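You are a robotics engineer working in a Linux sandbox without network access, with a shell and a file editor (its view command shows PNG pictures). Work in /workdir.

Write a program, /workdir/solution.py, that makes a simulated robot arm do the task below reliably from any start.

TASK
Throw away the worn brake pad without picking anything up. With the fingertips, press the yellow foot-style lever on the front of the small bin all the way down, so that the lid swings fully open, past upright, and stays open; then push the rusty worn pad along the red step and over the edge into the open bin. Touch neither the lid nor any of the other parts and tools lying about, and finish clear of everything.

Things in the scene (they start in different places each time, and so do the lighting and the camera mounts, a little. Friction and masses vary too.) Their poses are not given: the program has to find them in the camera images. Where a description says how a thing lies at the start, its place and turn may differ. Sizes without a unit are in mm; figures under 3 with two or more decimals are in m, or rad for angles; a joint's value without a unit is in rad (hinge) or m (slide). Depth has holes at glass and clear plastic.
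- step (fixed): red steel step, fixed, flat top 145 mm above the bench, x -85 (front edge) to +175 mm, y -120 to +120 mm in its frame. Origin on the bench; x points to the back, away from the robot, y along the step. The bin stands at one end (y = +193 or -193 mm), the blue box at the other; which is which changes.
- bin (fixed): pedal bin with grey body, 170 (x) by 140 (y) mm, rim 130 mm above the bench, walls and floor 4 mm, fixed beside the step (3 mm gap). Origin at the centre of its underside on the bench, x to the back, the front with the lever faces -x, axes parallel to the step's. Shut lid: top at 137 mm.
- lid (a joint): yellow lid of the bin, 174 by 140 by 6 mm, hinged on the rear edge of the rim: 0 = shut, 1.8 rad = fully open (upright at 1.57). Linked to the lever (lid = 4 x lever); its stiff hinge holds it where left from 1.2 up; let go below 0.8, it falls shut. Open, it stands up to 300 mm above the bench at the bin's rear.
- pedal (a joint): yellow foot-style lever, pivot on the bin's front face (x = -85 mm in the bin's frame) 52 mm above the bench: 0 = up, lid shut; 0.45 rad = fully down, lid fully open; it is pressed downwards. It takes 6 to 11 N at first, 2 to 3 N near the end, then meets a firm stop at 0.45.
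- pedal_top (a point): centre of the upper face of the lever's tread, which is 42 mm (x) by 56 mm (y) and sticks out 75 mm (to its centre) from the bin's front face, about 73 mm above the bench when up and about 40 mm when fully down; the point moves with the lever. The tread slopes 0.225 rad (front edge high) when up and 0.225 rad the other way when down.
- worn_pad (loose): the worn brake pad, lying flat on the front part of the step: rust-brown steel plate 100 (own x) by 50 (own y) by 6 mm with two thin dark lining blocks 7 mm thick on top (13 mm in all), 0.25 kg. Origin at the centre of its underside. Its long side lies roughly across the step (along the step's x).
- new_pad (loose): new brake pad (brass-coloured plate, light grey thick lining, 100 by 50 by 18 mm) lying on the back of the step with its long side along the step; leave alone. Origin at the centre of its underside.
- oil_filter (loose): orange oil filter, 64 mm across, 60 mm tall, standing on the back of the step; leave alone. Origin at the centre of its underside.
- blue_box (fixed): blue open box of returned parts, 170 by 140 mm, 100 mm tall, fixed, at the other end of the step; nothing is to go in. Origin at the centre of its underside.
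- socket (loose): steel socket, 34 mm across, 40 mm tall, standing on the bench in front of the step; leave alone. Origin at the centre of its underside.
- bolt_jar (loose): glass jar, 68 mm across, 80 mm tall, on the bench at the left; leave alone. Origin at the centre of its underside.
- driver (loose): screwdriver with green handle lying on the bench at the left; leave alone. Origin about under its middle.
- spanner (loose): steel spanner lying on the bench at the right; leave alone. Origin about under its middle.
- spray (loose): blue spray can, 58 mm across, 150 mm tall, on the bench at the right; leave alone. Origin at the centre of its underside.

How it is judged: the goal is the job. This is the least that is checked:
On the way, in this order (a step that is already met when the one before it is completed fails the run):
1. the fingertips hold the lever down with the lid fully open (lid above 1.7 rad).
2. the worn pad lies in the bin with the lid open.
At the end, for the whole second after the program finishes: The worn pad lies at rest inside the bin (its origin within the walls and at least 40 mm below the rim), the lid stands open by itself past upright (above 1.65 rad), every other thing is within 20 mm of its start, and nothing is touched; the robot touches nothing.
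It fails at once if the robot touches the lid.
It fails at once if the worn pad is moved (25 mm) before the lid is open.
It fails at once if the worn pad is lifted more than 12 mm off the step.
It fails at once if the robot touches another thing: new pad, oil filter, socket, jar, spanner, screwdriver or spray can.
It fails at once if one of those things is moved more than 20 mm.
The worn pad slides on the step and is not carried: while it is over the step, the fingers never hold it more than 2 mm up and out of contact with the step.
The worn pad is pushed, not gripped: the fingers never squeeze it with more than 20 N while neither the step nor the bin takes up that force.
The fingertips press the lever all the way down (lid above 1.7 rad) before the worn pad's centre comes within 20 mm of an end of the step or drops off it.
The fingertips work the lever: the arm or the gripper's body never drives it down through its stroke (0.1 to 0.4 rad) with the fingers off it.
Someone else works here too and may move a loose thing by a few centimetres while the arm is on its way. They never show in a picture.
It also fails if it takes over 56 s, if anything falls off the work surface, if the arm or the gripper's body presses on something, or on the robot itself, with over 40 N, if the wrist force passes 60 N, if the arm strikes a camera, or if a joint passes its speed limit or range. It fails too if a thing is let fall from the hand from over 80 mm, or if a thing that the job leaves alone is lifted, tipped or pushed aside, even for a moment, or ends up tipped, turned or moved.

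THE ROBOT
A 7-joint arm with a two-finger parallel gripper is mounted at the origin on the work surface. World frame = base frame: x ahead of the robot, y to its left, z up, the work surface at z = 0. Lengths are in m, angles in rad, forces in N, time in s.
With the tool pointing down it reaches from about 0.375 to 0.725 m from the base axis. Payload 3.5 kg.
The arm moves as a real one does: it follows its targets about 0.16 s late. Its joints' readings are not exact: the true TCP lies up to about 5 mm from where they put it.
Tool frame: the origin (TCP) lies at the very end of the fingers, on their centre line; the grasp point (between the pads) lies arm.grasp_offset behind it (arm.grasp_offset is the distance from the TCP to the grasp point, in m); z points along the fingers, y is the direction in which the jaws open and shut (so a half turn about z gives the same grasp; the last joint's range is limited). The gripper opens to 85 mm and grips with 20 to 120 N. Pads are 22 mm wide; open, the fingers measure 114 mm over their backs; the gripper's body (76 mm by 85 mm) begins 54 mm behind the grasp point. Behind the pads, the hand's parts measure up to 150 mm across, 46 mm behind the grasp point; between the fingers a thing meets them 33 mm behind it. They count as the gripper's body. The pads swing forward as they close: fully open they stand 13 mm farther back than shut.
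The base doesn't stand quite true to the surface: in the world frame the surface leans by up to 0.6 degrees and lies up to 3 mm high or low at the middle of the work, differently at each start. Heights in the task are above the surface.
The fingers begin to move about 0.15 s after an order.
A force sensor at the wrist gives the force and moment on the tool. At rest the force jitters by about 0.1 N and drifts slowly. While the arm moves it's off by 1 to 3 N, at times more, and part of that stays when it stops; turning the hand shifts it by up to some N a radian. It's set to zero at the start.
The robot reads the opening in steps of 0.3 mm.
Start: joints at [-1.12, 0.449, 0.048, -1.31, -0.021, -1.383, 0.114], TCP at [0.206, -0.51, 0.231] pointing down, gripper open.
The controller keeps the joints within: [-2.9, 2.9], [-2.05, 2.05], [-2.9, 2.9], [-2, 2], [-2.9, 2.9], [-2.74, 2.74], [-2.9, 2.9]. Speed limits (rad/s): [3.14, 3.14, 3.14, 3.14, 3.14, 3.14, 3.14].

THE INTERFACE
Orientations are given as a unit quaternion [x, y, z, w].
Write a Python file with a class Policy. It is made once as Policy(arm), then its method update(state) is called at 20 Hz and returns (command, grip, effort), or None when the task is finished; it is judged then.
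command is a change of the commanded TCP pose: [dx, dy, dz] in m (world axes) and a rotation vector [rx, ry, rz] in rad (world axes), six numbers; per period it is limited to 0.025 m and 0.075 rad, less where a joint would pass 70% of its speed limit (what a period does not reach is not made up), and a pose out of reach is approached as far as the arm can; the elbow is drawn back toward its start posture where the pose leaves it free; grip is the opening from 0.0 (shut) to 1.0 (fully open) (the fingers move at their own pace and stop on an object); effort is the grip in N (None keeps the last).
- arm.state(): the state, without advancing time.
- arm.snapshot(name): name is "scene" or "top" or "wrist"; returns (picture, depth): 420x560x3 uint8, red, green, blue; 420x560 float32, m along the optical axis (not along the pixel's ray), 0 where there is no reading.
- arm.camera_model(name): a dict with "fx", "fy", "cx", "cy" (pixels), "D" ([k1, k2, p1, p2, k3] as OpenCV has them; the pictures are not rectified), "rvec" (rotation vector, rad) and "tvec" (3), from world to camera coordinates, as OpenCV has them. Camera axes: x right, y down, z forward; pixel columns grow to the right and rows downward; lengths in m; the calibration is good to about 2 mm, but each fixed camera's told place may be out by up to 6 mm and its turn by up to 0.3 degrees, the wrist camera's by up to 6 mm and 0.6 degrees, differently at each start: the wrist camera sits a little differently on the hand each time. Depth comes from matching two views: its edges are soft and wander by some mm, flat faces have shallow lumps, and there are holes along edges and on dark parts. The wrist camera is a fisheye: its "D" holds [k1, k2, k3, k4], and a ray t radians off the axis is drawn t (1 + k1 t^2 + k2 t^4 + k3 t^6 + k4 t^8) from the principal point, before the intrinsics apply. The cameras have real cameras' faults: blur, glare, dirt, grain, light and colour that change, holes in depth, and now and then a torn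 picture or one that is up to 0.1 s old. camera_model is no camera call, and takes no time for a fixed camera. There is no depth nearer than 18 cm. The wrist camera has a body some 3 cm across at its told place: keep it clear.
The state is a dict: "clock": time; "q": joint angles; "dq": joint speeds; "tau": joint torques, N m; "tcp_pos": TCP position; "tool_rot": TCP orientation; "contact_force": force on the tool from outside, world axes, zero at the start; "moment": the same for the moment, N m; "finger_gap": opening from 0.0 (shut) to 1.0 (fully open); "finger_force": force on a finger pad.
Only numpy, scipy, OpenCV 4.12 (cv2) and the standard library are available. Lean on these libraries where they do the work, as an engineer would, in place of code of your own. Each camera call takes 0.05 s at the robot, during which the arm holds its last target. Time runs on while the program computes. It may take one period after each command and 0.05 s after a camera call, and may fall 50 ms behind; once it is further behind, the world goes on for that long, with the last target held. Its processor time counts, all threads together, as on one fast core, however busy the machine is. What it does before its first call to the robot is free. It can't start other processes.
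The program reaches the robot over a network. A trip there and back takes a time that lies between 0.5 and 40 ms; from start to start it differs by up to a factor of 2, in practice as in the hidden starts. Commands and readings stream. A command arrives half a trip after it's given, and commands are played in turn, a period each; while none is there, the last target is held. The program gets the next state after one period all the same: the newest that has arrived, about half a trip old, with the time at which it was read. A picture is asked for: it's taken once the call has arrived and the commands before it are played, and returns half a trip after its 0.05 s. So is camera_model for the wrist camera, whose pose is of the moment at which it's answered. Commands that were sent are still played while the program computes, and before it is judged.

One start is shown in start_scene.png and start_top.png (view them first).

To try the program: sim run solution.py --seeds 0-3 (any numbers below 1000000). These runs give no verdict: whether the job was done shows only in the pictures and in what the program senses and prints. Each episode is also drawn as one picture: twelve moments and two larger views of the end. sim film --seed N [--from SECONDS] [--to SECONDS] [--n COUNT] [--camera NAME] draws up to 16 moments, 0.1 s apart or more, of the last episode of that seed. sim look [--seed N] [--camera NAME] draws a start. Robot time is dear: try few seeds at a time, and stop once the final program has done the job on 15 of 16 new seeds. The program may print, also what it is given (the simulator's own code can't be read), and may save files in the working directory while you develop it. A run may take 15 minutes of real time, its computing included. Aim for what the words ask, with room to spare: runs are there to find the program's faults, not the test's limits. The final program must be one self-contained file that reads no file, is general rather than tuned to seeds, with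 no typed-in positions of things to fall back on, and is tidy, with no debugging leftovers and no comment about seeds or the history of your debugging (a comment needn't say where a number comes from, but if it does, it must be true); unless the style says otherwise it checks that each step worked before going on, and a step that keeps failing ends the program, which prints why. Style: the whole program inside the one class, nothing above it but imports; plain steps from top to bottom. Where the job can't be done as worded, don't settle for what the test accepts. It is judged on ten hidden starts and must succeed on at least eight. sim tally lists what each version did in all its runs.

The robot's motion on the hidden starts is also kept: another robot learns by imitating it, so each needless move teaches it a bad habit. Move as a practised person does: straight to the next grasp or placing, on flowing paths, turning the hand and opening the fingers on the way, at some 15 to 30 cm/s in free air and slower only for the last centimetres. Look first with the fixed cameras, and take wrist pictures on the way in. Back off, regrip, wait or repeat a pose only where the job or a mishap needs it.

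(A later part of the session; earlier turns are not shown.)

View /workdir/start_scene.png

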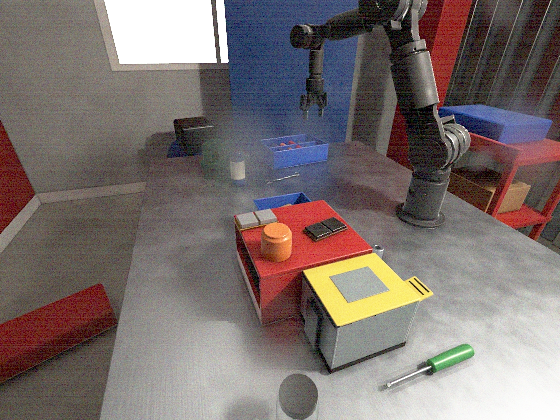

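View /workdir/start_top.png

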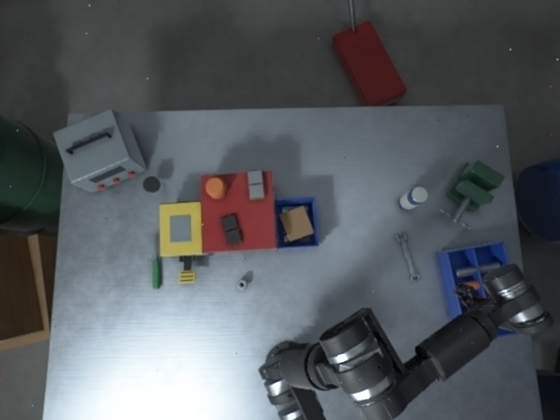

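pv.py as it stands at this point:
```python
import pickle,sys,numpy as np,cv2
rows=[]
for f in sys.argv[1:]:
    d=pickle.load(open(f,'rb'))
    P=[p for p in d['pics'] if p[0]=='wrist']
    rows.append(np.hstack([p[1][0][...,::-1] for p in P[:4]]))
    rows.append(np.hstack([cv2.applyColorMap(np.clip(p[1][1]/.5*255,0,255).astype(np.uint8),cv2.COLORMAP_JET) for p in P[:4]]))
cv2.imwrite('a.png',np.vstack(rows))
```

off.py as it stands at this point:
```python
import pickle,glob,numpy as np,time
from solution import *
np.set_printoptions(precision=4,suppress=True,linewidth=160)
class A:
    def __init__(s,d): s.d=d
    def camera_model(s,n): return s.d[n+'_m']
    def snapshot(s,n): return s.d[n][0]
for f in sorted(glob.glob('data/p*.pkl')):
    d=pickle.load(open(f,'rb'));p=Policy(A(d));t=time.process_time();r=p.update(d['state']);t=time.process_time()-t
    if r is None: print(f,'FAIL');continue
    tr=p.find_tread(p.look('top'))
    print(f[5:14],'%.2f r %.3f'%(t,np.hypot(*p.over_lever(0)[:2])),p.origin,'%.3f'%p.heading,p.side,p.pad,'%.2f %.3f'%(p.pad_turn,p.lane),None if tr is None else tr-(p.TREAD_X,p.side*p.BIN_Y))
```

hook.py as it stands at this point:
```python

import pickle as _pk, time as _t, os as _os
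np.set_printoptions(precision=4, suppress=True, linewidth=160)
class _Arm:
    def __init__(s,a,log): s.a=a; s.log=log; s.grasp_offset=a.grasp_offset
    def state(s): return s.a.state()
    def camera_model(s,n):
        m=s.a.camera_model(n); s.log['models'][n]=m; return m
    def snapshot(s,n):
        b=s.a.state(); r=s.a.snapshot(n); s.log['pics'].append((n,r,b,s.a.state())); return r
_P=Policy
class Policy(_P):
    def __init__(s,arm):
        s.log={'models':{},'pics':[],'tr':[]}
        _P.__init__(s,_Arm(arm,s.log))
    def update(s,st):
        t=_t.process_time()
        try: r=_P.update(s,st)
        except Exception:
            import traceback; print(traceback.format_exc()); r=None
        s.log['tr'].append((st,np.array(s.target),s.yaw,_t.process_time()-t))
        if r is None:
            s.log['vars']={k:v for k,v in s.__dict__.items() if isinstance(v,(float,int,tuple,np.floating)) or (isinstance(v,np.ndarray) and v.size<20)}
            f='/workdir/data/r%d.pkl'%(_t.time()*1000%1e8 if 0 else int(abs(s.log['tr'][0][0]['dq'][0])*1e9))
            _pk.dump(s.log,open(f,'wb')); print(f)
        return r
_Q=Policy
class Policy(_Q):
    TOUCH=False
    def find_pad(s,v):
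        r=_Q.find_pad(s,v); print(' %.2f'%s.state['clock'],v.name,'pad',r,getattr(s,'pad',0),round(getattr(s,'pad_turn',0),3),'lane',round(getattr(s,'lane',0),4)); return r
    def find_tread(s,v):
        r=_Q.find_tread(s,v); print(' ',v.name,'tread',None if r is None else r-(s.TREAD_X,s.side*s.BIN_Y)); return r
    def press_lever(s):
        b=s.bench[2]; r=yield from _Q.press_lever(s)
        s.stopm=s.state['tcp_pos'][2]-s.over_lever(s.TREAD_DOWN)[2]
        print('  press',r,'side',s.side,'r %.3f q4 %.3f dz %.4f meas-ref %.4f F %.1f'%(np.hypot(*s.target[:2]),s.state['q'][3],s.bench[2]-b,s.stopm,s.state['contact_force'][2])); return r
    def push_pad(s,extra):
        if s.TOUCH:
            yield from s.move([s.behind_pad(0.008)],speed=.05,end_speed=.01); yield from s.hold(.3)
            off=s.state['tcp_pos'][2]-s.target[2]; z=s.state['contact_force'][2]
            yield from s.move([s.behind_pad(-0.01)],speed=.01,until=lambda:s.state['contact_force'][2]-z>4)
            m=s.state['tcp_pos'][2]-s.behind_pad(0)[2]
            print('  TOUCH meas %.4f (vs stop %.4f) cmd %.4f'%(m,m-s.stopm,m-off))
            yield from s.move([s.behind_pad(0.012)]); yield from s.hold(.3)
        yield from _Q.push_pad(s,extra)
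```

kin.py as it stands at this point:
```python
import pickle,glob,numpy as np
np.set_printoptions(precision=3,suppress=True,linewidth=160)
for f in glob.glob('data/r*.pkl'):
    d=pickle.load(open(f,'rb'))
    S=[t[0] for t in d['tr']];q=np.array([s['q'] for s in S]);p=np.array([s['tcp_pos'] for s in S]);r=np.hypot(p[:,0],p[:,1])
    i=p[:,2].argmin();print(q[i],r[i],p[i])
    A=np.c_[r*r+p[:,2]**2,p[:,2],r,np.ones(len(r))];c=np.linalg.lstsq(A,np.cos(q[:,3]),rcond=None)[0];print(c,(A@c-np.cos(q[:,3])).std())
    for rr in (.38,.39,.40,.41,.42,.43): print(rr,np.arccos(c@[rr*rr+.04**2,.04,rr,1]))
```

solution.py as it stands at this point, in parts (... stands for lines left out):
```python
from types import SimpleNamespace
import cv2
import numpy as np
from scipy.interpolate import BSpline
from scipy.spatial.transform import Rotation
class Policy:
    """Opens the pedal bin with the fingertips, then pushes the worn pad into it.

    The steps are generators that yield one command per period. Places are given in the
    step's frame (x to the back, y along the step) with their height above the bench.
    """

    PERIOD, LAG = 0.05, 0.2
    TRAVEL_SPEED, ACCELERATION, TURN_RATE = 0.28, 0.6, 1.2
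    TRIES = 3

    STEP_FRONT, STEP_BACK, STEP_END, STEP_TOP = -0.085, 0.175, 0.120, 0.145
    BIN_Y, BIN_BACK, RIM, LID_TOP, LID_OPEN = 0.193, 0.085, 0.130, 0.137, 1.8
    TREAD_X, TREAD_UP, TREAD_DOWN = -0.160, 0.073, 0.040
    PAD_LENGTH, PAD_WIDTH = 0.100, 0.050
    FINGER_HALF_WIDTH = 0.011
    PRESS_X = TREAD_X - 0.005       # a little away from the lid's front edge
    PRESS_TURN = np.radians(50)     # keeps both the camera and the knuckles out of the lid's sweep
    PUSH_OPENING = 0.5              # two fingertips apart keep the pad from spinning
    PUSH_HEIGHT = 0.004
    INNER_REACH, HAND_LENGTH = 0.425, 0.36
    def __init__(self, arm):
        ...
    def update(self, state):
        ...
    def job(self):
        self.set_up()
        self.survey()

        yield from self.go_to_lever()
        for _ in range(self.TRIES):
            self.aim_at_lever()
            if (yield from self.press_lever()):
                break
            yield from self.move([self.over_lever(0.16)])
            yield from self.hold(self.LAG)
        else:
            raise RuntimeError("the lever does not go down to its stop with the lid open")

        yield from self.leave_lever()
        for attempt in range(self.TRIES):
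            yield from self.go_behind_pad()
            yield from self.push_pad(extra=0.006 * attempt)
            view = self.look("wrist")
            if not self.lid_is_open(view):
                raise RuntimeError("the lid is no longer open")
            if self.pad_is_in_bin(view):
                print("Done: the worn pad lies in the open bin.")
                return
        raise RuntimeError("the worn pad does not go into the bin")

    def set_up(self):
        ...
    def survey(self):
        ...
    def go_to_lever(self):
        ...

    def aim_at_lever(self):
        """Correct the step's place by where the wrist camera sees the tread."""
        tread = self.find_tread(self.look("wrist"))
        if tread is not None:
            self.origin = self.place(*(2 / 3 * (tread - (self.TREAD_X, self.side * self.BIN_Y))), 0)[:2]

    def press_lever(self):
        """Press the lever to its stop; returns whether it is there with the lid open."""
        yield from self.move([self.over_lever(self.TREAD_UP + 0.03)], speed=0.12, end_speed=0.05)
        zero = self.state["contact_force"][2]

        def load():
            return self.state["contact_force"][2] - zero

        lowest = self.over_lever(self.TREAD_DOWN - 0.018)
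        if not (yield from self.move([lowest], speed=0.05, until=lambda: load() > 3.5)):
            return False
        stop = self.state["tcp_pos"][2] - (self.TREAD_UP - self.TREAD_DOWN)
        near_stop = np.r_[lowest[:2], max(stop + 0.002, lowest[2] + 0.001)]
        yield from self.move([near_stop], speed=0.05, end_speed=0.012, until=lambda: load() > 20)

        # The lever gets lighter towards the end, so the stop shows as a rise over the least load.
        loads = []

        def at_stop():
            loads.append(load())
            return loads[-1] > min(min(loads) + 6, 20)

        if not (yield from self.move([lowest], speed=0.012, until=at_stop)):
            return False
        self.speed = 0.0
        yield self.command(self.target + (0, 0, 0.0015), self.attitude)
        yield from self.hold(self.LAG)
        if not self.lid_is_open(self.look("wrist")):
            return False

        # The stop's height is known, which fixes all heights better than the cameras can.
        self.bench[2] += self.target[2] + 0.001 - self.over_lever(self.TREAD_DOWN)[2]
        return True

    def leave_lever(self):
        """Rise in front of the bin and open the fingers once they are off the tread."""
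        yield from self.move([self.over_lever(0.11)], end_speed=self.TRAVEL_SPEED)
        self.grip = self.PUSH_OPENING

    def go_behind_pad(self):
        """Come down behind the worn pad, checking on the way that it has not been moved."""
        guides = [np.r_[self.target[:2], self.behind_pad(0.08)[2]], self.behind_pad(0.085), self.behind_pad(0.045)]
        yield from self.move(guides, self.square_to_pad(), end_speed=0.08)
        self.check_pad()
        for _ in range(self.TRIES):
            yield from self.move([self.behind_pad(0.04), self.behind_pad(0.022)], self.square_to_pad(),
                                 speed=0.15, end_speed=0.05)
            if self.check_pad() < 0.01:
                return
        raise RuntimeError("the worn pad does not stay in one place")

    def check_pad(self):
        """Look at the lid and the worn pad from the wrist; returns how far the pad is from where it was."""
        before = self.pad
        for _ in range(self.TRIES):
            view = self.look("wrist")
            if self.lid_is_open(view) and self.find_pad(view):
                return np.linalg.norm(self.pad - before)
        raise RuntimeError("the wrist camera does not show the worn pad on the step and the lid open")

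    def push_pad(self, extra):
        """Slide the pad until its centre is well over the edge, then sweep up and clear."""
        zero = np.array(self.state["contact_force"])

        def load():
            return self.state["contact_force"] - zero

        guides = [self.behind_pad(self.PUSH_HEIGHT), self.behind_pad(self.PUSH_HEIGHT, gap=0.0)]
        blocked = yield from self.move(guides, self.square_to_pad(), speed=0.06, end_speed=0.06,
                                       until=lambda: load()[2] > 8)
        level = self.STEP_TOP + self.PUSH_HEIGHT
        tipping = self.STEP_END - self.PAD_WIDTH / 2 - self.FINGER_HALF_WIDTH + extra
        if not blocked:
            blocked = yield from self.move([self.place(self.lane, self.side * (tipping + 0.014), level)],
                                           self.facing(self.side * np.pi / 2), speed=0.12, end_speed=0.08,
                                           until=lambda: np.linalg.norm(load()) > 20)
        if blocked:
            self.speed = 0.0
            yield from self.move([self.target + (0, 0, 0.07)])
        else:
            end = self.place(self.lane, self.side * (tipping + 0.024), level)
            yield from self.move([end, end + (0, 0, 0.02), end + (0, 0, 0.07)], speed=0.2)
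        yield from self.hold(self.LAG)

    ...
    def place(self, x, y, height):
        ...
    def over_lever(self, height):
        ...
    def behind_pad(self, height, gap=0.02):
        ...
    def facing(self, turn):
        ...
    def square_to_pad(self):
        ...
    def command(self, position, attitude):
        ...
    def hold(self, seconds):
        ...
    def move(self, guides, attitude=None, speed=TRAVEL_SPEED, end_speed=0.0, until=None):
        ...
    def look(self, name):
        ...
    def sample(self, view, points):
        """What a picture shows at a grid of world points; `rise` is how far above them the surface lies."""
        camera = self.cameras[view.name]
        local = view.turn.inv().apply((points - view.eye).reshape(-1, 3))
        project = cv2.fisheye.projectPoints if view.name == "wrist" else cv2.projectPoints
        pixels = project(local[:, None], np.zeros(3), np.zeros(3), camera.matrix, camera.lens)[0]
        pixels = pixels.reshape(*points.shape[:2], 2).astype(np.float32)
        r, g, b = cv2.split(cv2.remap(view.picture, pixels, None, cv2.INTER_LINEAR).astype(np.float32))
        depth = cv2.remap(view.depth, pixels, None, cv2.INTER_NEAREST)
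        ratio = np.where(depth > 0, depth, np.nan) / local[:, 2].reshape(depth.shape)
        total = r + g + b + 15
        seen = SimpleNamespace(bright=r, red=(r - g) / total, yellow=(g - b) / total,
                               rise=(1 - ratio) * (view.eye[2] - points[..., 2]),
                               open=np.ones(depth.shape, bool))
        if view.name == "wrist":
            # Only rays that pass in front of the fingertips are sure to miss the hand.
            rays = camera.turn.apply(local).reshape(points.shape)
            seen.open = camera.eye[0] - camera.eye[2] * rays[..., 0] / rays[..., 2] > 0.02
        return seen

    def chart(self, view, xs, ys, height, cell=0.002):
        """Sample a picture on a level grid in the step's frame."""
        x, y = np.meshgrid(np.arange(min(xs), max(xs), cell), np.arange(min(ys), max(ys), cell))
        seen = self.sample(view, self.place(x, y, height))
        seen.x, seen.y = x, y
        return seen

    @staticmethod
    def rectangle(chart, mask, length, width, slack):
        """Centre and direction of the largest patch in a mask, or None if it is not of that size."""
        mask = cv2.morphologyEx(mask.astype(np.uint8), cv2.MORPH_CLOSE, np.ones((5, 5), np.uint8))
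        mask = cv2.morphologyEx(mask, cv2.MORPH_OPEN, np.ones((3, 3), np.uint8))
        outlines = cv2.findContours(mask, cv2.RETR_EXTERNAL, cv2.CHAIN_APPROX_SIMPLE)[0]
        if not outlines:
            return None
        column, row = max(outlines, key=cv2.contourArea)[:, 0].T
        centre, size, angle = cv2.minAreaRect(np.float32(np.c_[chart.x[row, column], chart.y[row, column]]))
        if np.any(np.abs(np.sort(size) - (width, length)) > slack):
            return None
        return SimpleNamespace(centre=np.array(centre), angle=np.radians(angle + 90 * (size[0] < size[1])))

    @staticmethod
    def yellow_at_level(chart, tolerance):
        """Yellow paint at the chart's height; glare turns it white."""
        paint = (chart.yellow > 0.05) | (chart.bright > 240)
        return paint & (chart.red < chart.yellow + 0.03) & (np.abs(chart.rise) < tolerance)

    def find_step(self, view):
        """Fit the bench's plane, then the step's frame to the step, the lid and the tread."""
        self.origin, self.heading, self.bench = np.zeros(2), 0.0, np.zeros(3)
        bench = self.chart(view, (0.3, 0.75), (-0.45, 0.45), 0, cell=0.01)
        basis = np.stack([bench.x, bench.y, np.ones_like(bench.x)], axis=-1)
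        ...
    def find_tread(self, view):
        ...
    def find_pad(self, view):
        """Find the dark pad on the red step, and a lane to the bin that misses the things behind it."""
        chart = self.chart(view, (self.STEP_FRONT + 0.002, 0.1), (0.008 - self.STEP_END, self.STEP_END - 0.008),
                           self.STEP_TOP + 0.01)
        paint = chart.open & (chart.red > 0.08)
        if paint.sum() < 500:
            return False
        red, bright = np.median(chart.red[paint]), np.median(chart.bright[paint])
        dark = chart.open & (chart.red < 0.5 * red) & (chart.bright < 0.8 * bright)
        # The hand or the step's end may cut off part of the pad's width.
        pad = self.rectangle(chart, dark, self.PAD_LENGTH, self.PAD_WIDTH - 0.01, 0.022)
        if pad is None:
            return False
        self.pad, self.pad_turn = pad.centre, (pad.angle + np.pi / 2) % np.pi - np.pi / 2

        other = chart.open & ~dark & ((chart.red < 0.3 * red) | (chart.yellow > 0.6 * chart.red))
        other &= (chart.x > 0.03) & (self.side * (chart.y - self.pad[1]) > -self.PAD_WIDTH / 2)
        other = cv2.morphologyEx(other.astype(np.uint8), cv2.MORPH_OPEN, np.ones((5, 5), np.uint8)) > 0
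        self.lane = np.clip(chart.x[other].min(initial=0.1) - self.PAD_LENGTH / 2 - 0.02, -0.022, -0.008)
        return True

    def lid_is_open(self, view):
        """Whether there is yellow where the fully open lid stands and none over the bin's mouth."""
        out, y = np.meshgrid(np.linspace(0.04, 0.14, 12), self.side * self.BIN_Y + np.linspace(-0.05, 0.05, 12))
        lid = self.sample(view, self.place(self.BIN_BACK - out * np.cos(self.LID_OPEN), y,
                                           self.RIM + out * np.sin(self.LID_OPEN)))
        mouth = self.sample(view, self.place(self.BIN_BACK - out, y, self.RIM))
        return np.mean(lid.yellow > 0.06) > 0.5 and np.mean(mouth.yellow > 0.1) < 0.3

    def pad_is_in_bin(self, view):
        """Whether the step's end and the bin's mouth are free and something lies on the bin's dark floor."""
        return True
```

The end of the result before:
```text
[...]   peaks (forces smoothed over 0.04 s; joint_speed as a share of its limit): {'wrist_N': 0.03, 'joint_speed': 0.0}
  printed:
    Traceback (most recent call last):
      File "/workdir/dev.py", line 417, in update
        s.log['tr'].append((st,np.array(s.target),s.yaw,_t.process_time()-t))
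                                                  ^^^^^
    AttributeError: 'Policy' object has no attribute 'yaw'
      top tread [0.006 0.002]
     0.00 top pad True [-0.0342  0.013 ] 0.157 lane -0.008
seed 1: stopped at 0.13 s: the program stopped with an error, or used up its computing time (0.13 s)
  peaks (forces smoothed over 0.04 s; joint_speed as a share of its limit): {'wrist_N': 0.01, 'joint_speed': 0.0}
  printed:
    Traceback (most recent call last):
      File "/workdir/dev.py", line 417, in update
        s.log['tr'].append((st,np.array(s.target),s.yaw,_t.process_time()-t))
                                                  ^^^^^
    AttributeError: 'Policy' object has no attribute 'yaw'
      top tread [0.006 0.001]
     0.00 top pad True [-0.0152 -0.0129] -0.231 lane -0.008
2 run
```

```bash
cd /workdir; sed -i 's/s\.yaw,/s.attitude.as_quat(),/' hook.py; cat solution.py hook.py | sed 's/TOUCH=False/TOUCH=True/' > dev.py; for s in 12 30 19 11 0-1; do sim run dev.py --seeds $s & done; wait
```

```text
seed 0: stopped at 7.81 s: the force at the wrist passed 60 N (7.81 s, 0.05 s of it while the program computed)
  peaks (forces smoothed over 0.04 s; joint_speed as a share of its limit): {'wrist_N': 60.63, 'joint_speed': 0.18}
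  printed:
      top tread [0.006 0.002]
     0.00 top pad True [-0.0342  0.013 ] 0.157 lane -0.008
      wrist tread [-0.005 -0.004]
      press False side -1 r 0.468 q4 -1.840 dz 0.0000 meas-ref 0.0013 F 16.4
      wrist tread None
seed 1: stopped at 7.83 s: the force at the wrist passed 60 N (7.83 s)
  peaks (forces smoothed over 0.04 s; joint_speed as a share of its limit): {'wrist_N': 60.58, 'joint_speed': 0.18}
  printed:
      top tread [0.006 0.001]
     0.00 top pad True [-0.0152 -0.0129] -0.231 lane -0.008
      wrist tread [ 0.005 -0.006]
      press False side -1 r 0.463 q4 -1.858 dz 0.0000 meas-ref 0.0063 F 17.8
      wrist tread None
seed 12: stopped at 8.74 s: the force at the wrist passed 60 N (8.74 s, 0.07 s of it while the program computed)
  peaks (forces smoothed over 0.04 s; joint_speed as a share of its limit): {'wrist_N': 62.22, 'joint_speed': 0.19}
  printed:
      top tread [ 0.011 -0.001]
     0.00 top pad True [-0.027 -0.006] 0.0 lane -0.008
      wrist tread [ 0.004 -0.005]
      press False side -1 r 0.417 q4 -1.965 dz 0.0000 meas-ref 0.0041 F 15.2
      wrist tread None
seed 30: stopped at 9.12 s: the force at the wrist passed 60 N (9.12 s, 0.06 s of it while the program computed)
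  peaks (forces smoothed over 0.04 s; joint_speed as a share of its limit): {'wrist_N': 60.51, 'joint_speed': 0.19}
  printed:
      top tread [ 0.0028 -0.0038]
     0.00 top pad True [-0.0251 -0.0012] 0.071 lane -0.008
      wrist tread [ 0.008 -0.003]
      press False side 1 r 0.420 q4 -1.973 dz 0.0000 meas-ref 0.0105 F 15.2
      wrist tread [0.01  0.004]
seed 11: stopped at 10.34 s: the force at the wrist passed 60 N (10.34 s, 0.13 s of it while the program computed)
  peaks (forces smoothed over 0.04 s; joint_speed as a share of its limit): {'wrist_N': 63.41, 'joint_speed': 0.18}
  printed:
      top tread [0.007  0.0009]
     0.00 top pad True [-0.0242 -0.0255] 0.138 lane -0.008
      wrist tread [ 0.011 -0.004]
      press False side 1 r 0.488 q4 -1.815 dz 0.0000 meas-ref 0.0006 F 13.8
      wrist tread None
seed 0 drawn, picture: /workdir/pics/film_44_0.png
seed 1 drawn, picture: /workdir/pics/film_44_1.png
2 run
seed 12 drawn, picture: /workdir/pics/film_39_12.png
1 run
seed 19: stopped at 9.81 s: the force at the wrist passed 60 N (9.81 s, 0.08 s of it while the program computed)
  peaks (forces smoothed over 0.04 s; joint_speed as a share of its limit): {'wrist_N': 61.11, 'joint_speed': 0.16}
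  printed:
      top tread [ 0.007 -0.   ]
     0.00 top pad True [-0.0201  0.0122] -0.04 lane -0.008
      wrist tread [-0.006 -0.008]
      press False side 1 r 0.516 q4 -1.728 dz 0.0000 meas-ref 0.0092 F 11.6
      wrist tread [0.004 0.003]
seed 30 drawn, picture: /workdir/pics/film_40_30.png
1 run
seed 11 drawn, picture: /workdir/pics/film_41_11.png
1 run
seed 19 drawn, picture: /workdir/pics/film_42_19.png
1 run
```

```bash
cd /workdir; for s in 0 11; do sim film --seed $s --from 3.4 --to 6.4 --n 8 --camera wrist; done; python3 - <<'E'
import glob,cv2,numpy as np
f=sorted(glob.glob('pics/part_*'),key=lambda x:int(x.split('_')[1]))[-2:]
cv2.imwrite('a.png',np.vstack([cv2.imread(x) for x in f]))
import pickle
from solution import *
d=pickle.load(open('old/r1198215.pkl','rb'))
p=Policy(None);p.__dict__.update(d['vars'])
class A:
    def camera_model(s,n): return d['models'][n]
p.arm=A();p.state=d['tr'][0][0];p.set_up()
c=p.cameras['wrist'];tool=p.facing(-p.PRESS_TURN);eye=p.over_lever(.04)+tool.apply(c.eye)
for h in(.04,.1,.14):
    P=p.place(.085-h*np.cos(1.8),-.193,.13+h*np.sin(1.8));l=(tool*c.turn).inv().apply(P-eye);print(np.degrees(np.arccos(l[2]/np.linalg.norm(l))))
E
```

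View /workdir/a.png

```text
picture: /workdir/pics/part_2_0.png
picture: /workdir/pics/part_3_11.png
92.83914083757449
106.76076408802373
114.73742386265882
```

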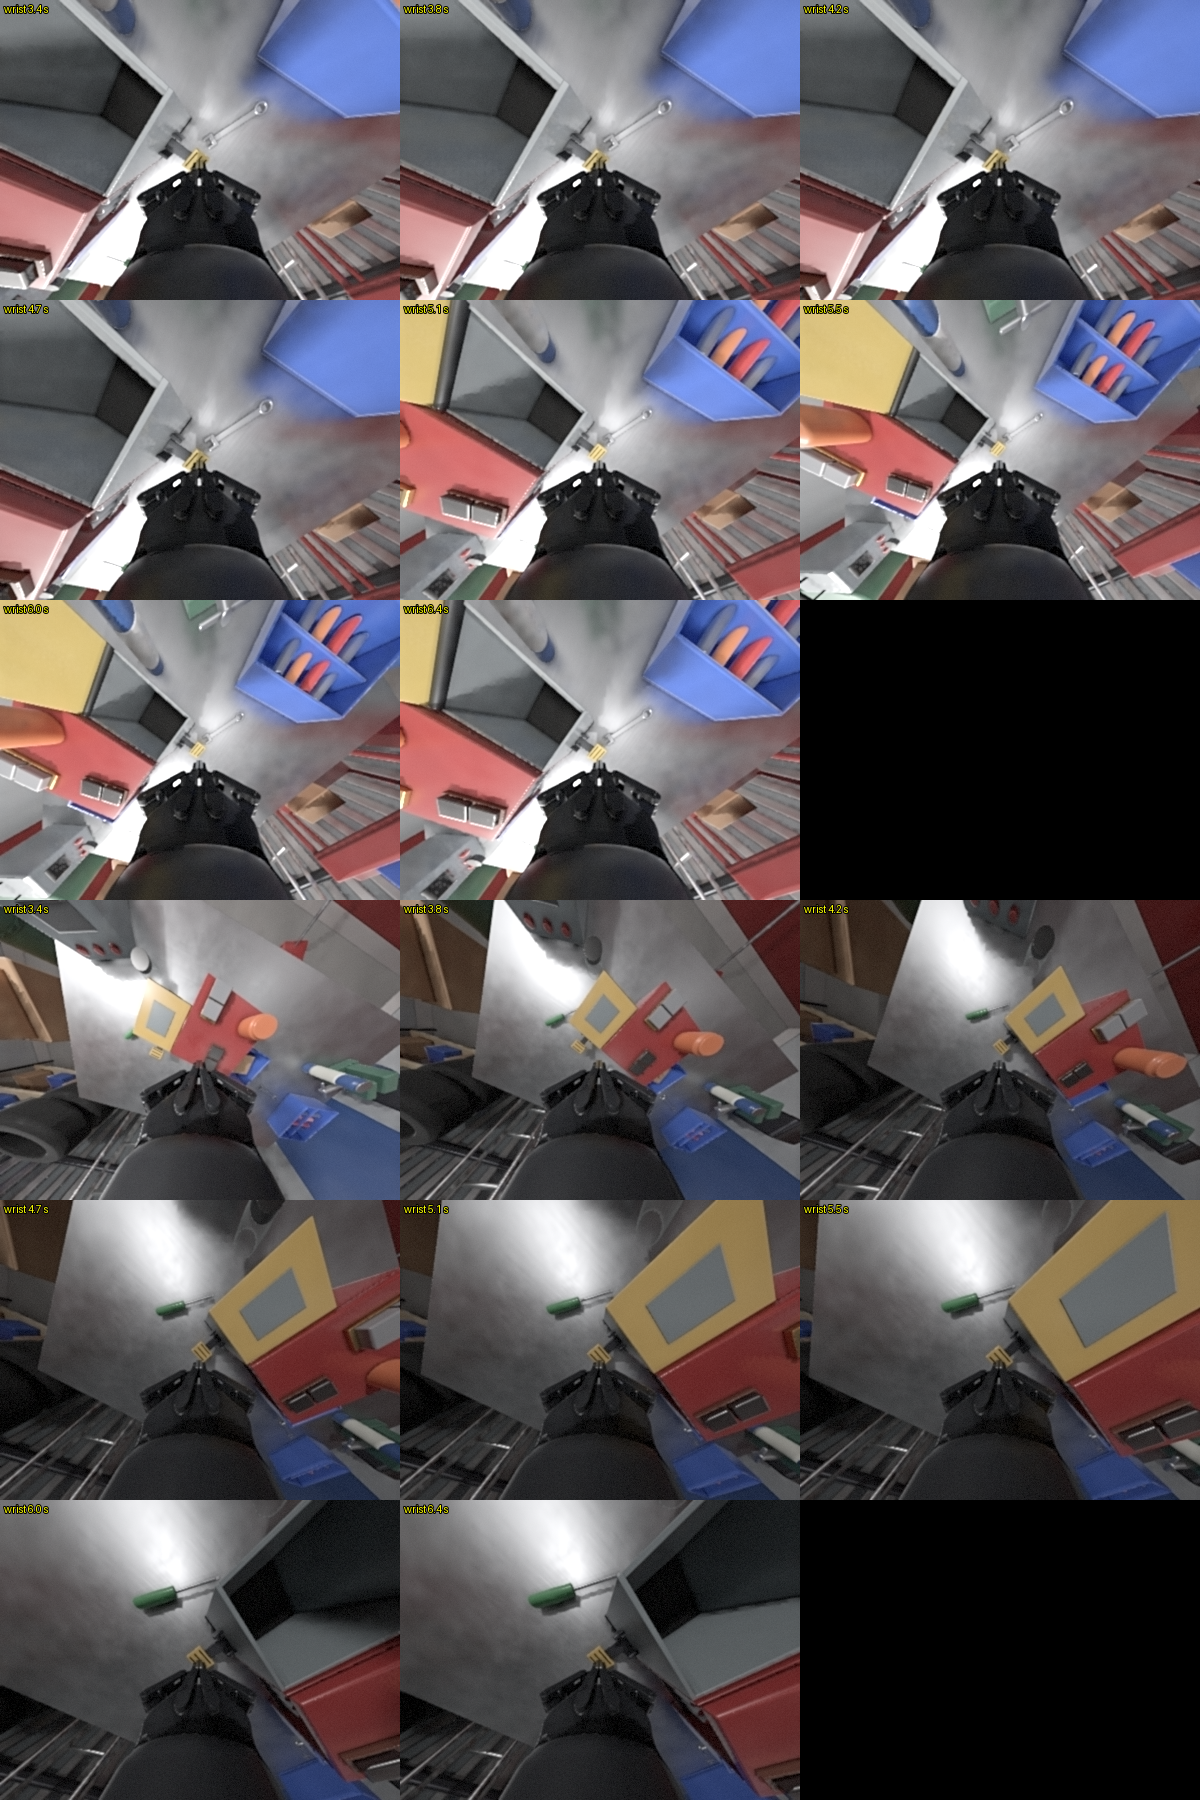

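```bash
cd /workdir; python3 - <<'E'
s=open('solution.py').read()
a=s.index('    def press_lever');b=s.index('    def leave_lever')
s=s[:a]+'''    def press_lever(self, from_raised):
        """Press the lever down and hold it for a moment; returns whether it met its stop."""
        yield from self.move([self.over_lever(self.TREAD_UP + 0.03)], speed=0.12, end_speed=0.05)
        zero = self.state["contact_force"][2]

        def load():
            return self.state["contact_force"][2] - zero

        # The stop must be met slowly. First contact with a raised lever tells how far off it is.
        if from_raised and (yield from self.move([self.over_lever(self.TREAD_UP - 0.02)], speed=0.05,
                                                 end_speed=0.05, until=lambda: load() > 3.5)):
            near_stop = self.state["tcp_pos"][2] - (self.TREAD_UP - self.TREAD_DOWN) + 0.002
            yield from self.move([np.r_[self.target[:2], near_stop]], speed=0.05, end_speed=self.CREEP,
                                 until=lambda: load() > 20)

        # The lever gets lighter towards the end, so the stop shows as a rise over the least load.
        loads = []

        def at_stop():
            loads.append(load())
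            low = self.state["tcp_pos"][2] < self.over_lever(self.TREAD_DOWN + 0.02)[2]
            return loads[-1] > 20 or (low and loads[-1] > max(min(loads), 1) + 6)

        stopped = yield from self.move([self.over_lever(self.TREAD_DOWN - 0.018)], speed=self.CREEP, until=at_stop)
        yield self.command(self.target + (0, 0, 0.002), self.attitude)
        yield from self.hold(0.3)
        error = self.state["tcp_pos"][2] - self.over_lever(self.TREAD_DOWN)[2]
        if not stopped or abs(error) > 0.02:
            return False

        # The stop's height is known, which fixes all heights better than the cameras can.
        self.bench[2] += error
        return True

'''+s[b:]
s=s.replace('''        for _ in range(self.TRIES):
            self.aim_at_lever()
            if (yield from self.press_lever()):''','''        for attempt in range(self.TRIES):
            self.aim_at_lever()
            if (yield from self.press_lever(from_raised=attempt == 0)):''')
s=s.replace('its stop with the lid open")','its stop")')
s=s.replace('TRAVEL_SPEED, ACCELERATION, TURN_RATE = 0.28, 0.6, 1.2','TRAVEL_SPEED, CREEP, ACCELERATION, TURN_RATE = 0.28, 0.012, 0.6, 1.2')
open('solution.py','w').write(s)
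h=open('hook.py').read()
h=h.replace("def press_lever(s):","def press_lever(s,from_raised):").replace("_Q.press_lever(s)","_Q.press_lever(s,from_raised)")
h=h.replace("        b=s.bench[2]; r=","""        if s.TOUCH:
            yield from s.hold(.6); print('  static (expect a third):',end=''); s.find_tread(s.look('wrist'))
        b=s.bench[2]; r=""").replace("s.stopm=s.state","s.off=s.state['tcp_pos'][2]-s.target[2]; s.stopm=s.state").replace("s.bench[2]-b,s.stopm,","s.bench[2]-b,s.off,").replace('meas-ref','meas-cmd')
open('hook.py','w').write(h)
E
cat solution.py hook.py | sed 's/TOUCH=False/TOUCH=True/' > dev.py; for s in 12 30; do sim run dev.py --seeds $s & done; wait
```

```text
seed 30: ran (15.52 s, 0.06 s of it while the program computed)
  peaks (forces smoothed over 0.04 s; joint_speed as a share of its limit): {'wrist_N': 19.81, 'joint_speed': 0.47}
  printed:
      top tread [ 0.0028 -0.0038]
     0.00 top pad True [-0.0251 -0.0012] 0.071 lane -0.008
      wrist tread [ 0.008 -0.003]
      static (expect a third):  wrist tread [ 0.    -0.002]
      press True side 1 r 0.420 q4 -1.969 dz 0.0105 meas-cmd 0.0024 F 11.9
     8.66 wrist pad True [-0.0243 -0.0057] 0.071 lane -0.008
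     9.00 wrist pad True [-0.0251 -0.0022] 0.075 lane -0.008
      TOUCH meas 0.0002 (vs stop 0.0002) cmd -0.0024
    Done: the worn pad lies in the open bin.
    /workdir/data/r1850947.pkl
seed 12: ran (15.05 s, 0.07 s of it while the program computed)
  peaks (forces smoothed over 0.04 s; joint_speed as a share of its limit): {'wrist_N': 20.39, 'joint_speed': 0.38}
  printed:
      top tread [ 0.011 -0.001]
     0.00 top pad True [-0.027 -0.006] 0.0 lane -0.008
      wrist tread [ 0.004 -0.005]
      static (expect a third):  wrist tread [0.    0.001]
      press True side -1 r 0.417 q4 -1.962 dz 0.0042 meas-cmd 0.0028 F 13.1
     8.13 wrist pad False [-0.027 -0.006] 0.0 lane -0.008
     8.13 wrist pad True [-0.0303 -0.0068] -0.033 lane -0.008
     8.54 wrist pad True [-0.0315 -0.0083] -0.029 lane -0.008
      TOUCH meas -0.0007 (vs stop -0.0007) cmd -0.0035
    Done: the worn pad lies in the open bin.
    /workdir/data/r777231.pkl
seed 30 drawn, picture: /workdir/pics/film_46_30.png
1 run
seed 12 drawn, picture: /workdir/pics/film_45_12.png
1 run
```

```bash
cd /workdir; for s in 19 11 0-1 2-3; do sim run dev.py --seeds $s | grep -v -e drawn -e printed -e "run$" & done; wait; python3 pv.py data/r777231.pkl
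```

View /workdir/a.png

```text
seed 19: ran (16.2 s, 0.08 s of it while the program computed)
  peaks (forces smoothed over 0.04 s; joint_speed as a share of its limit): {'wrist_N': 13.9, 'joint_speed': 0.41}
      top tread [ 0.007 -0.   ]
     0.00 top pad True [-0.0201  0.0122] -0.04 lane -0.008
      wrist tread [-0.006 -0.008]
      static (expect a third):  wrist tread [-0.005 -0.004]
      press True side 1 r 0.516 q4 -1.717 dz 0.0095 meas-cmd 0.0026 F 8.3
     9.30 wrist pad True [-0.02    0.0084] -0.03 lane -0.008
     9.63 wrist pad True [-0.0223  0.0088] -0.042 lane -0.008
      TOUCH meas -0.0009 (vs stop -0.0009) cmd -0.0035
    Done: the worn pad lies in the open bin.
    /workdir/data/r7462985.pkl
seed 0: ran (9.08 s, 0.05 s of it while the program computed)
  peaks (forces smoothed over 0.04 s; joint_speed as a share of its limit): {'wrist_N': 18.92, 'joint_speed': 0.38}
      top tread [0.006 0.002]
     0.00 top pad True [-0.0342  0.013 ] 0.157 lane -0.008
      wrist tread [-0.005 -0.004]
      static (expect a third):  wrist tread [-0.005  0.002]
      press True side -1 r 0.468 q4 -1.836 dz 0.0014 meas-cmd 0.0016 F 13.2
     7.15 wrist pad True [-0.0299  0.0192] 0.219 lane -0.008
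    Stopped: the wrist camera does not show the worn pad on the step and the lid open
    /workdir/data/r4426815.pkl
seed 1: ran (14.12 s, 0.06 s of it while the program computed)
  peaks (forces smoothed over 0.04 s; joint_speed as a share of its limit): {'wrist_N': 21.43, 'joint_speed': 0.53}
      top tread [0.006 0.001]
     0.00 top pad True [-0.0152 -0.0129] -0.231 lane -0.008
      wrist tread [ 0.005 -0.005]
      static (expect a third):  wrist tread [ 0.    -0.001]
      press True side -1 r 0.462 q4 -1.854 dz 0.0063 meas-cmd 0.0029 F 15.7
     7.31 wrist pad True [-0.0062 -0.0149] -0.245 lane -0.008
     7.65 wrist pad True [-0.0061 -0.0184] -0.239 lane -0.008
      TOUCH meas -0.0013 (vs stop -0.0013) cmd -0.0040
    Done: the worn pad lies in the open bin.
    /workdir/data/r3195635.pkl
seed 11: ran (16.68 s, 0.13 s of it while the program computed)
  peaks (forces smoothed over 0.04 s; joint_speed as a share of its limit): {'wrist_N': 18.09, 'joint_speed': 0.48}
      top tread [0.007  0.0009]
     0.00 top pad True [-0.0242 -0.0255] 0.138 lane -0.008
      wrist tread [ 0.011 -0.004]
      static (expect a third):  wrist tread [ 0.002 -0.001]
      press True side 1 r 0.488 q4 -1.804 dz 0.0008 meas-cmd 0.0015 F 11.7
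     9.79 wrist pad True [-0.0199 -0.0239] 0.117 lane -0.008
     10.12 wrist pad True [-0.0204 -0.0208] 0.103 lane -0.008
      TOUCH meas -0.0008 (vs stop -0.0008) cmd -0.0021
    Done: the worn pad lies in the open bin.
    /workdir/data/r3379124.pkl
seed 2: ran (9.03 s, 0.05 s of it while the program computed)
  peaks (forces smoothed over 0.04 s; joint_speed as a share of its limit): {'wrist_N': 19.26, 'joint_speed': 0.36}
      top tread [0.006 0.004]
     0.00 top pad True [-0.0184 -0.0044] 0.286 lane -0.008
      wrist tread [-0.007 -0.   ]
      static (expect a third):  wrist tread [-0.005  0.001]
      press True side -1 r 0.431 q4 -1.942 dz -0.0001 meas-cmd 0.0019 F 15.1
     7.10 wrist pad True [-0.0178 -0.0041] 0.278 lane -0.008
    Stopped: the wrist camera does not show the worn pad on the step and the lid open
    /workdir/data/r4306898.pkl
seed 3: ran (14.42 s, 0.11 s of it while the program computed)
  peaks (forces smoothed over 0.04 s; joint_speed as a share of its limit): {'wrist_N': 21.31, 'joint_speed': 0.48}
      top tread [0.007 0.002]
     0.00 top pad True [-0.0205  0.0142] -0.142 lane -0.008
      wrist tread [0.    0.001]
      static (expect a third):  wrist tread [-0.001  0.002]
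      press True side -1 r 0.444 q4 -1.916 dz -0.0024 meas-cmd 0.0019 F 13.5
     7.66 wrist pad True [-0.0187  0.0201] -0.142 lane -0.008
     8.00 wrist pad True [-0.0208  0.0171] -0.146 lane -0.008
      TOUCH meas 0.0010 (vs stop 0.0010) cmd -0.0008
    Done: the worn pad lies in the open bin.
    /workdir/data/r108460.pkl
```

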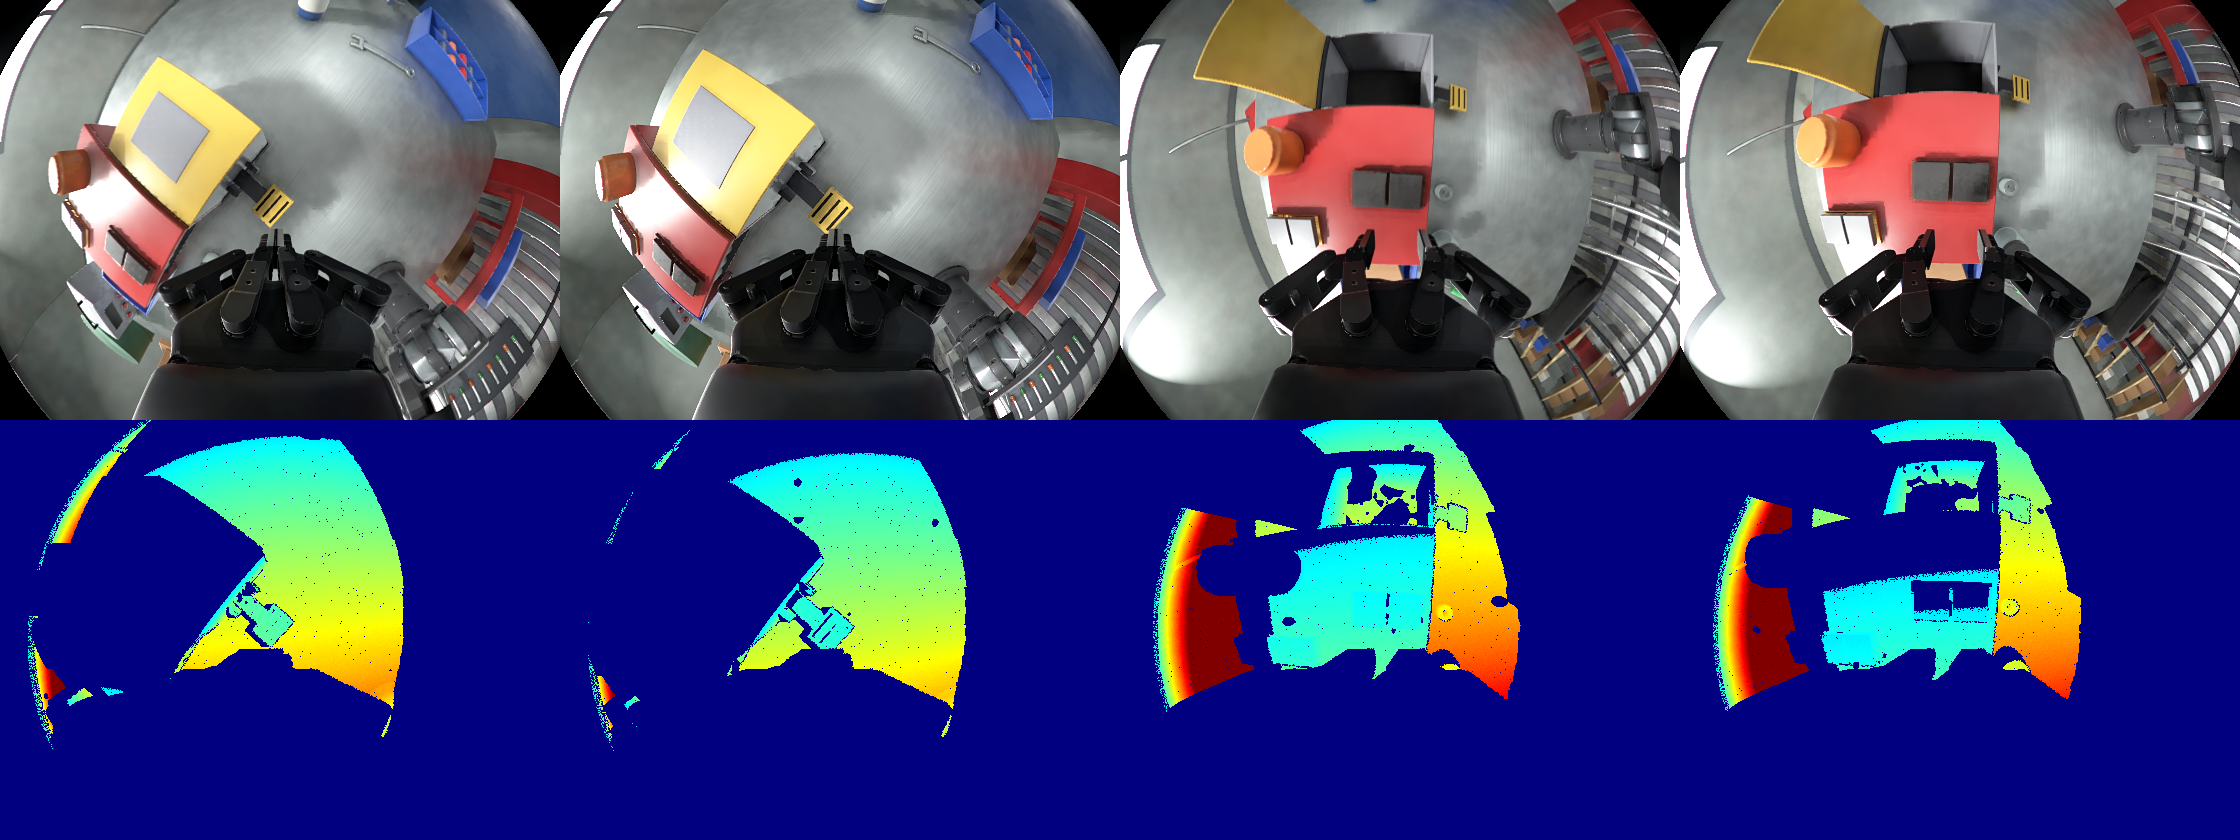

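```bash
cd /workdir; python3 - <<'E'
s=open('solution.py').read()
a=s.index('    def go_behind_pad');b=s.index('    def push_pad')
s=s[:a]+'''    def go_behind_pad(self):
        """Come down behind the worn pad, checking on the way that the lid is up and where the pad lies now."""
        guides = [np.r_[self.target[:2], self.behind_pad(0.08)[2]], self.behind_pad(0.085), self.behind_pad(0.045)]
        yield from self.move(guides, self.square_to_pad(), end_speed=0.08)
        view = self.look("wrist")
        self.require_open_lid(view)
        seen = self.find_pad(view)
        for _ in range(self.TRIES):
            yield from self.move([self.behind_pad(0.035), self.behind_pad(0.022)], self.square_to_pad(),
                                 speed=0.15, end_speed=0.05)
            expected = self.pad
            seen |= self.find_pad(self.look("wrist"))
            if seen and np.linalg.norm(self.pad - expected) < 0.01:
                return
        raise RuntimeError("the wrist camera does not show the worn pad at rest on the step")

    def require_open_lid(self, view):
        if not (self.lid_is_open(view) or any(self.lid_is_open(self.look("wrist")) for _ in range(self.TRIES))):
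            raise RuntimeError("the lid does not stand open")

'''+s[b:]
s=s.replace('''            if not self.lid_is_open(view):
                raise RuntimeError("the lid is no longer open")
''','''            self.require_open_lid(view)
''')
s=s.replace("error = self.state[\"tcp_pos\"][2] - self.over","error = self.target[2] - self.over")
s=s.replace('''                               open=np.ones(depth.shape, bool))
''','''                               visible=(local[:, 2] > 0).reshape(depth.shape)
                               & np.all((pixels > 0) & (pixels < view.depth.shape[::-1]), axis=2))
''').replace("seen.open = camera","seen.visible &= camera").replace("chart.open","chart.visible")
a=s.index('        chart = self.chart(view, (self.STEP_FRONT + 0.002');b=s.index("        # The hand or the step's end")
s=s[:a]+'''        chart = self.chart(view, (self.STEP_FRONT - 0.015, 0.11), (-self.STEP_END, self.STEP_END), self.STEP_TOP + 0.01)
        paint = chart.visible & (chart.red > 0.08)
        if paint.sum() < 500:
            return False
        red, bright = np.median(chart.red[paint]), np.median(chart.bright[paint])
        paint = self.solid(chart.visible & (chart.red > 0.5 * red), 3)
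        if not paint.any():
            return False
        hull = cv2.fillConvexPoly(np.zeros(paint.shape, np.uint8), cv2.convexHull(np.argwhere(paint)[:, ::-1]), 1)
        on_step = chart.visible & (cv2.erode(hull, np.ones((3, 3), np.uint8)) > 0)
        dark = on_step & (chart.red < 0.5 * red) & (chart.bright < 0.8 * bright)
'''+s[b:]
s=s.replace("other = chart.visible & ~dark","other = on_step & ~dark").replace("        other = cv2.morphologyEx(other.astype(np.uint8), cv2.MORPH_OPEN, np.ones((5, 5), np.uint8)) > 0\n        self.lane = np.clip(chart.x[other].min(initial=0.1) - self.PAD_LENGTH / 2 - 0.02, -0.022, -0.008)","        nearest = chart.x[self.solid(other, 5)].min(initial=self.STEP_BACK)\n        self.lane = np.clip(nearest - self.PAD_LENGTH / 2 - 0.02, -0.022, -0.008)")
s=s.replace('''    @staticmethod
    def rectangle(chart,''','''    @staticmethod
    def solid(mask, size):
        """A mask without its specks and thin lines."""
        return cv2.morphologyEx(mask.astype(np.uint8), cv2.MORPH_OPEN, np.ones((size, size), np.uint8)) > 0

    def rectangle(self, chart,''').replace("        mask = cv2.morphologyEx(mask, cv2.MORPH_OPEN, np.ones((3, 3), np.uint8))\n        outlines = cv2.findContours(mask,","        outlines = cv2.findContours(np.uint8(self.solid(mask, 3)),")
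a=s.index('        out, y = np.meshgrid');b=s.index("    def pad_is_in_bin")
s=s[:a]+'''        out, y = np.meshgrid(np.linspace(0.03, 0.13, 12), self.side * self.BIN_Y + np.linspace(-0.055, 0.055, 12))
        lid = self.sample(view, self.place(self.BIN_BACK - out * np.cos(self.LID_OPEN), y,
                                           self.RIM + out * np.sin(self.LID_OPEN)))
        mouth = self.sample(view, self.place(self.BIN_BACK - out, y, self.RIM))
        stands = np.sum(lid.visible & ((lid.yellow > 0.06) | (lid.bright > 240))) >= 0.5 * lid.visible.sum()
        return stands and np.mean(mouth.yellow > 0.1) < 0.3

'''+s[b:]
open('solution.py','w').write(s)
E
cat > rp.py <<'E'
import pickle,glob,sys
from solution import *
np.set_printoptions(precision=4,suppress=True,linewidth=160)
def load(f):
    d=pickle.load(open(f,'rb'));p=Policy(None)
    class A:
        def camera_model(s,n): return d['models'][n]
        def snapshot(s,n): return s.cur[1]
        def state(s): return s.cur[3]
    p.arm=A();p.state=d['tr'][0][0];p.set_up();p.__dict__.update(d['vars'])
    def view(pic): p.arm.cur=pic; return p.look(pic[0])
    return d,p,view
def rgb(p,v,xs,ys,h):
    o=[]
    for c in (2,1,0):
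        w=SimpleNamespace(**v.__dict__);w.picture=np.ascontiguousarray(v.picture[...,[c,c,c]]);o.append(p.chart(w,xs,ys,h).bright)
    return np.dstack(o)
if __name__=='__main__':
  ims=[]
  for f in sorted(glob.glob('data/r*.pkl'))+glob.glob('old/*'):
    d,p,view=load(f);print(f)
    W=[x for x in d['pics'] if x[0]=='wrist']
    for x in W:
        v=view(x);h=x[3]['tcp_pos'][2]
        ok=p.find_pad(v);print('  z%.3f'%h,'lid',p.lid_is_open(v),'pad',ok,(p.pad,round(p.pad_turn,2),round(p.lane,3)) if ok else '','bin',p.pad_is_in_bin(v))
    if h>.2:
        im=rgb(p,v,(-.1,.1),p.side*np.array([.11,.28]),.012)[:84,:100];c=p.chart(v,(-.1,.1),p.side*np.array([.11,.28]),.012)
        dd=cv2.applyColorMap(np.uint8(np.clip(np.nan_to_num(c.rise[:84,:100],nan=-1)+.02,0,.08)/.08*255),cv2.COLORMAP_JET)
        ims.append(cv2.resize(np.vstack([np.uint8(np.clip(im*2,0,255)),dd]),None,fx=2.4,fy=2.4))
  while len(ims)%8: ims.append(ims[0]*0)
  cv2.imwrite('a.png',np.vstack([np.hstack(ims[i:i+8]) for i in range(0,len(ims),8)]))
E
python3 rp.py; python3 off.py | cut -c1-90 | grep -c FAIL
```

View /workdir/a.png

```text
data/r108460.pkl
  z0.153 lid False pad False  bin True
  z0.136 lid False pad False  bin True
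  z0.201 lid True pad True (array([-0.0187,  0.0201]), np.float64(-0.14), np.float64(-0.008)) bin True
  z0.175 lid True pad True (array([-0.0209,  0.017 ]), np.float64(-0.14), np.float64(-0.008)) bin True
  z0.218 lid True pad False  bin True
data/r1850947.pkl
  z0.143 lid False pad False  bin True
  z0.126 lid False pad False  bin True
  z0.205 lid True pad True (array([-0.024 , -0.0056]), np.float64(0.07), np.float64(-0.008)) bin True
  z0.178 lid True pad True (array([-0.0251, -0.0022]), np.float64(0.07), np.float64(-0.008)) bin True
  z0.221 lid True pad False  bin True
data/r3195635.pkl
  z0.151 lid False pad False  bin True
  z0.135 lid False pad False  bin True
  z0.207 lid True pad True (array([-0.0065, -0.0149]), np.float64(-0.24), np.float64(-0.008)) bin True
  z0.181 lid True pad True (array([-0.0056, -0.0186]), np.float64(-0.24), np.float64(-0.008)) bin True
  z0.223 lid True pad False  bin True
data/r3379124.pkl
  z0.149 lid False pad False  bin True
  z0.133 lid False pad False  bin True
  z0.202 lid True pad True (array([-0.0196, -0.0238]), np.float64(0.12), np.float64(-0.008)) bin True
  z0.175 lid True pad True (array([-0.0206, -0.021 ]), np.float64(0.1), np.float64(-0.008)) bin True
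  z0.218 lid True pad False  bin True
data/r4306898.pkl
  z0.151 lid False pad False  bin True
  z0.135 lid False pad False  bin True
  z0.203 lid True pad True (array([-0.0178, -0.0034]), np.float64(0.27), np.float64(-0.008)) bin True
  z0.176 lid True pad True (array([-0.0206, -0.0086]), np.float64(0.26), np.float64(-0.008)) bin True
  z0.172 lid True pad True (array([-0.0203, -0.0048]), np.float64(0.24), np.float64(-0.008)) bin True
  z0.171 lid True pad True (array([-0.0202, -0.0041]), np.float64(0.24), np.float64(-0.008)) bin True
data/r4426815.pkl
  z0.154 lid False pad False  bin True
  z0.138 lid False pad False  bin True
  z0.207 lid True pad True (array([-0.0297,  0.0192]), np.float64(0.22), np.float64(-0.008)) bin True
  z0.180 lid True pad True (array([-0.0324,  0.0166]), np.float64(0.23), np.float64(-0.008)) bin True
  z0.176 lid True pad True (array([-0.033 ,  0.0162]), np.float64(0.21), np.float64(-0.008)) bin True
  z0.174 lid True pad True (array([-0.0329,  0.0164]), np.float64(0.21), np.float64(-0.008)) bin True
data/r7462985.pkl
  z0.146 lid False pad False  bin True
  z0.132 lid False pad False  bin True
  z0.206 lid True pad True (array([-0.0197,  0.0083]), np.float64(-0.03), np.float64(-0.008)) bin True
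  z0.180 lid True pad True (array([-0.0219,  0.0088]), np.float64(-0.04), np.float64(-0.008)) bin True
  z0.225 lid True pad False  bin True
data/r777231.pkl
  z0.151 lid False pad False  bin True
  z0.136 lid False pad False  bin True
  z0.205 lid True pad True (array([-0.0212,  0.0023]), np.float64(-0.04), np.float64(-0.008)) bin True
  z0.200 lid True pad True (array([-0.0249, -0.0069]), np.float64(-0.03), np.float64(-0.008)) bin True
  z0.181 lid True pad True (array([-0.0271, -0.0085]), np.float64(-0.03), np.float64(-0.008)) bin True
  z0.225 lid True pad False  bin True
old/r1198215.pkl
  z0.164 lid False pad False  bin True
  z0.197 lid True pad True (array([-0.0119,  0.0265]), np.float64(0.26), np.float64(-0.008)) bin True
  z0.168 lid True pad True (array([-0.0126,  0.0225]), np.float64(0.28), np.float64(-0.008)) bin True
  z0.215 lid True pad False  bin True
old/r181907.pkl
  z0.172 lid False pad False  bin True
  z0.207 lid True pad True (array([-0.0026,  0.0277]), np.float64(-0.04), np.float64(-0.008)) bin True
  z0.177 lid True pad True (array([-0.0036,  0.0303]), np.float64(-0.05), np.float64(-0.008)) bin True
  z0.214 lid True pad False  bin True
0
```

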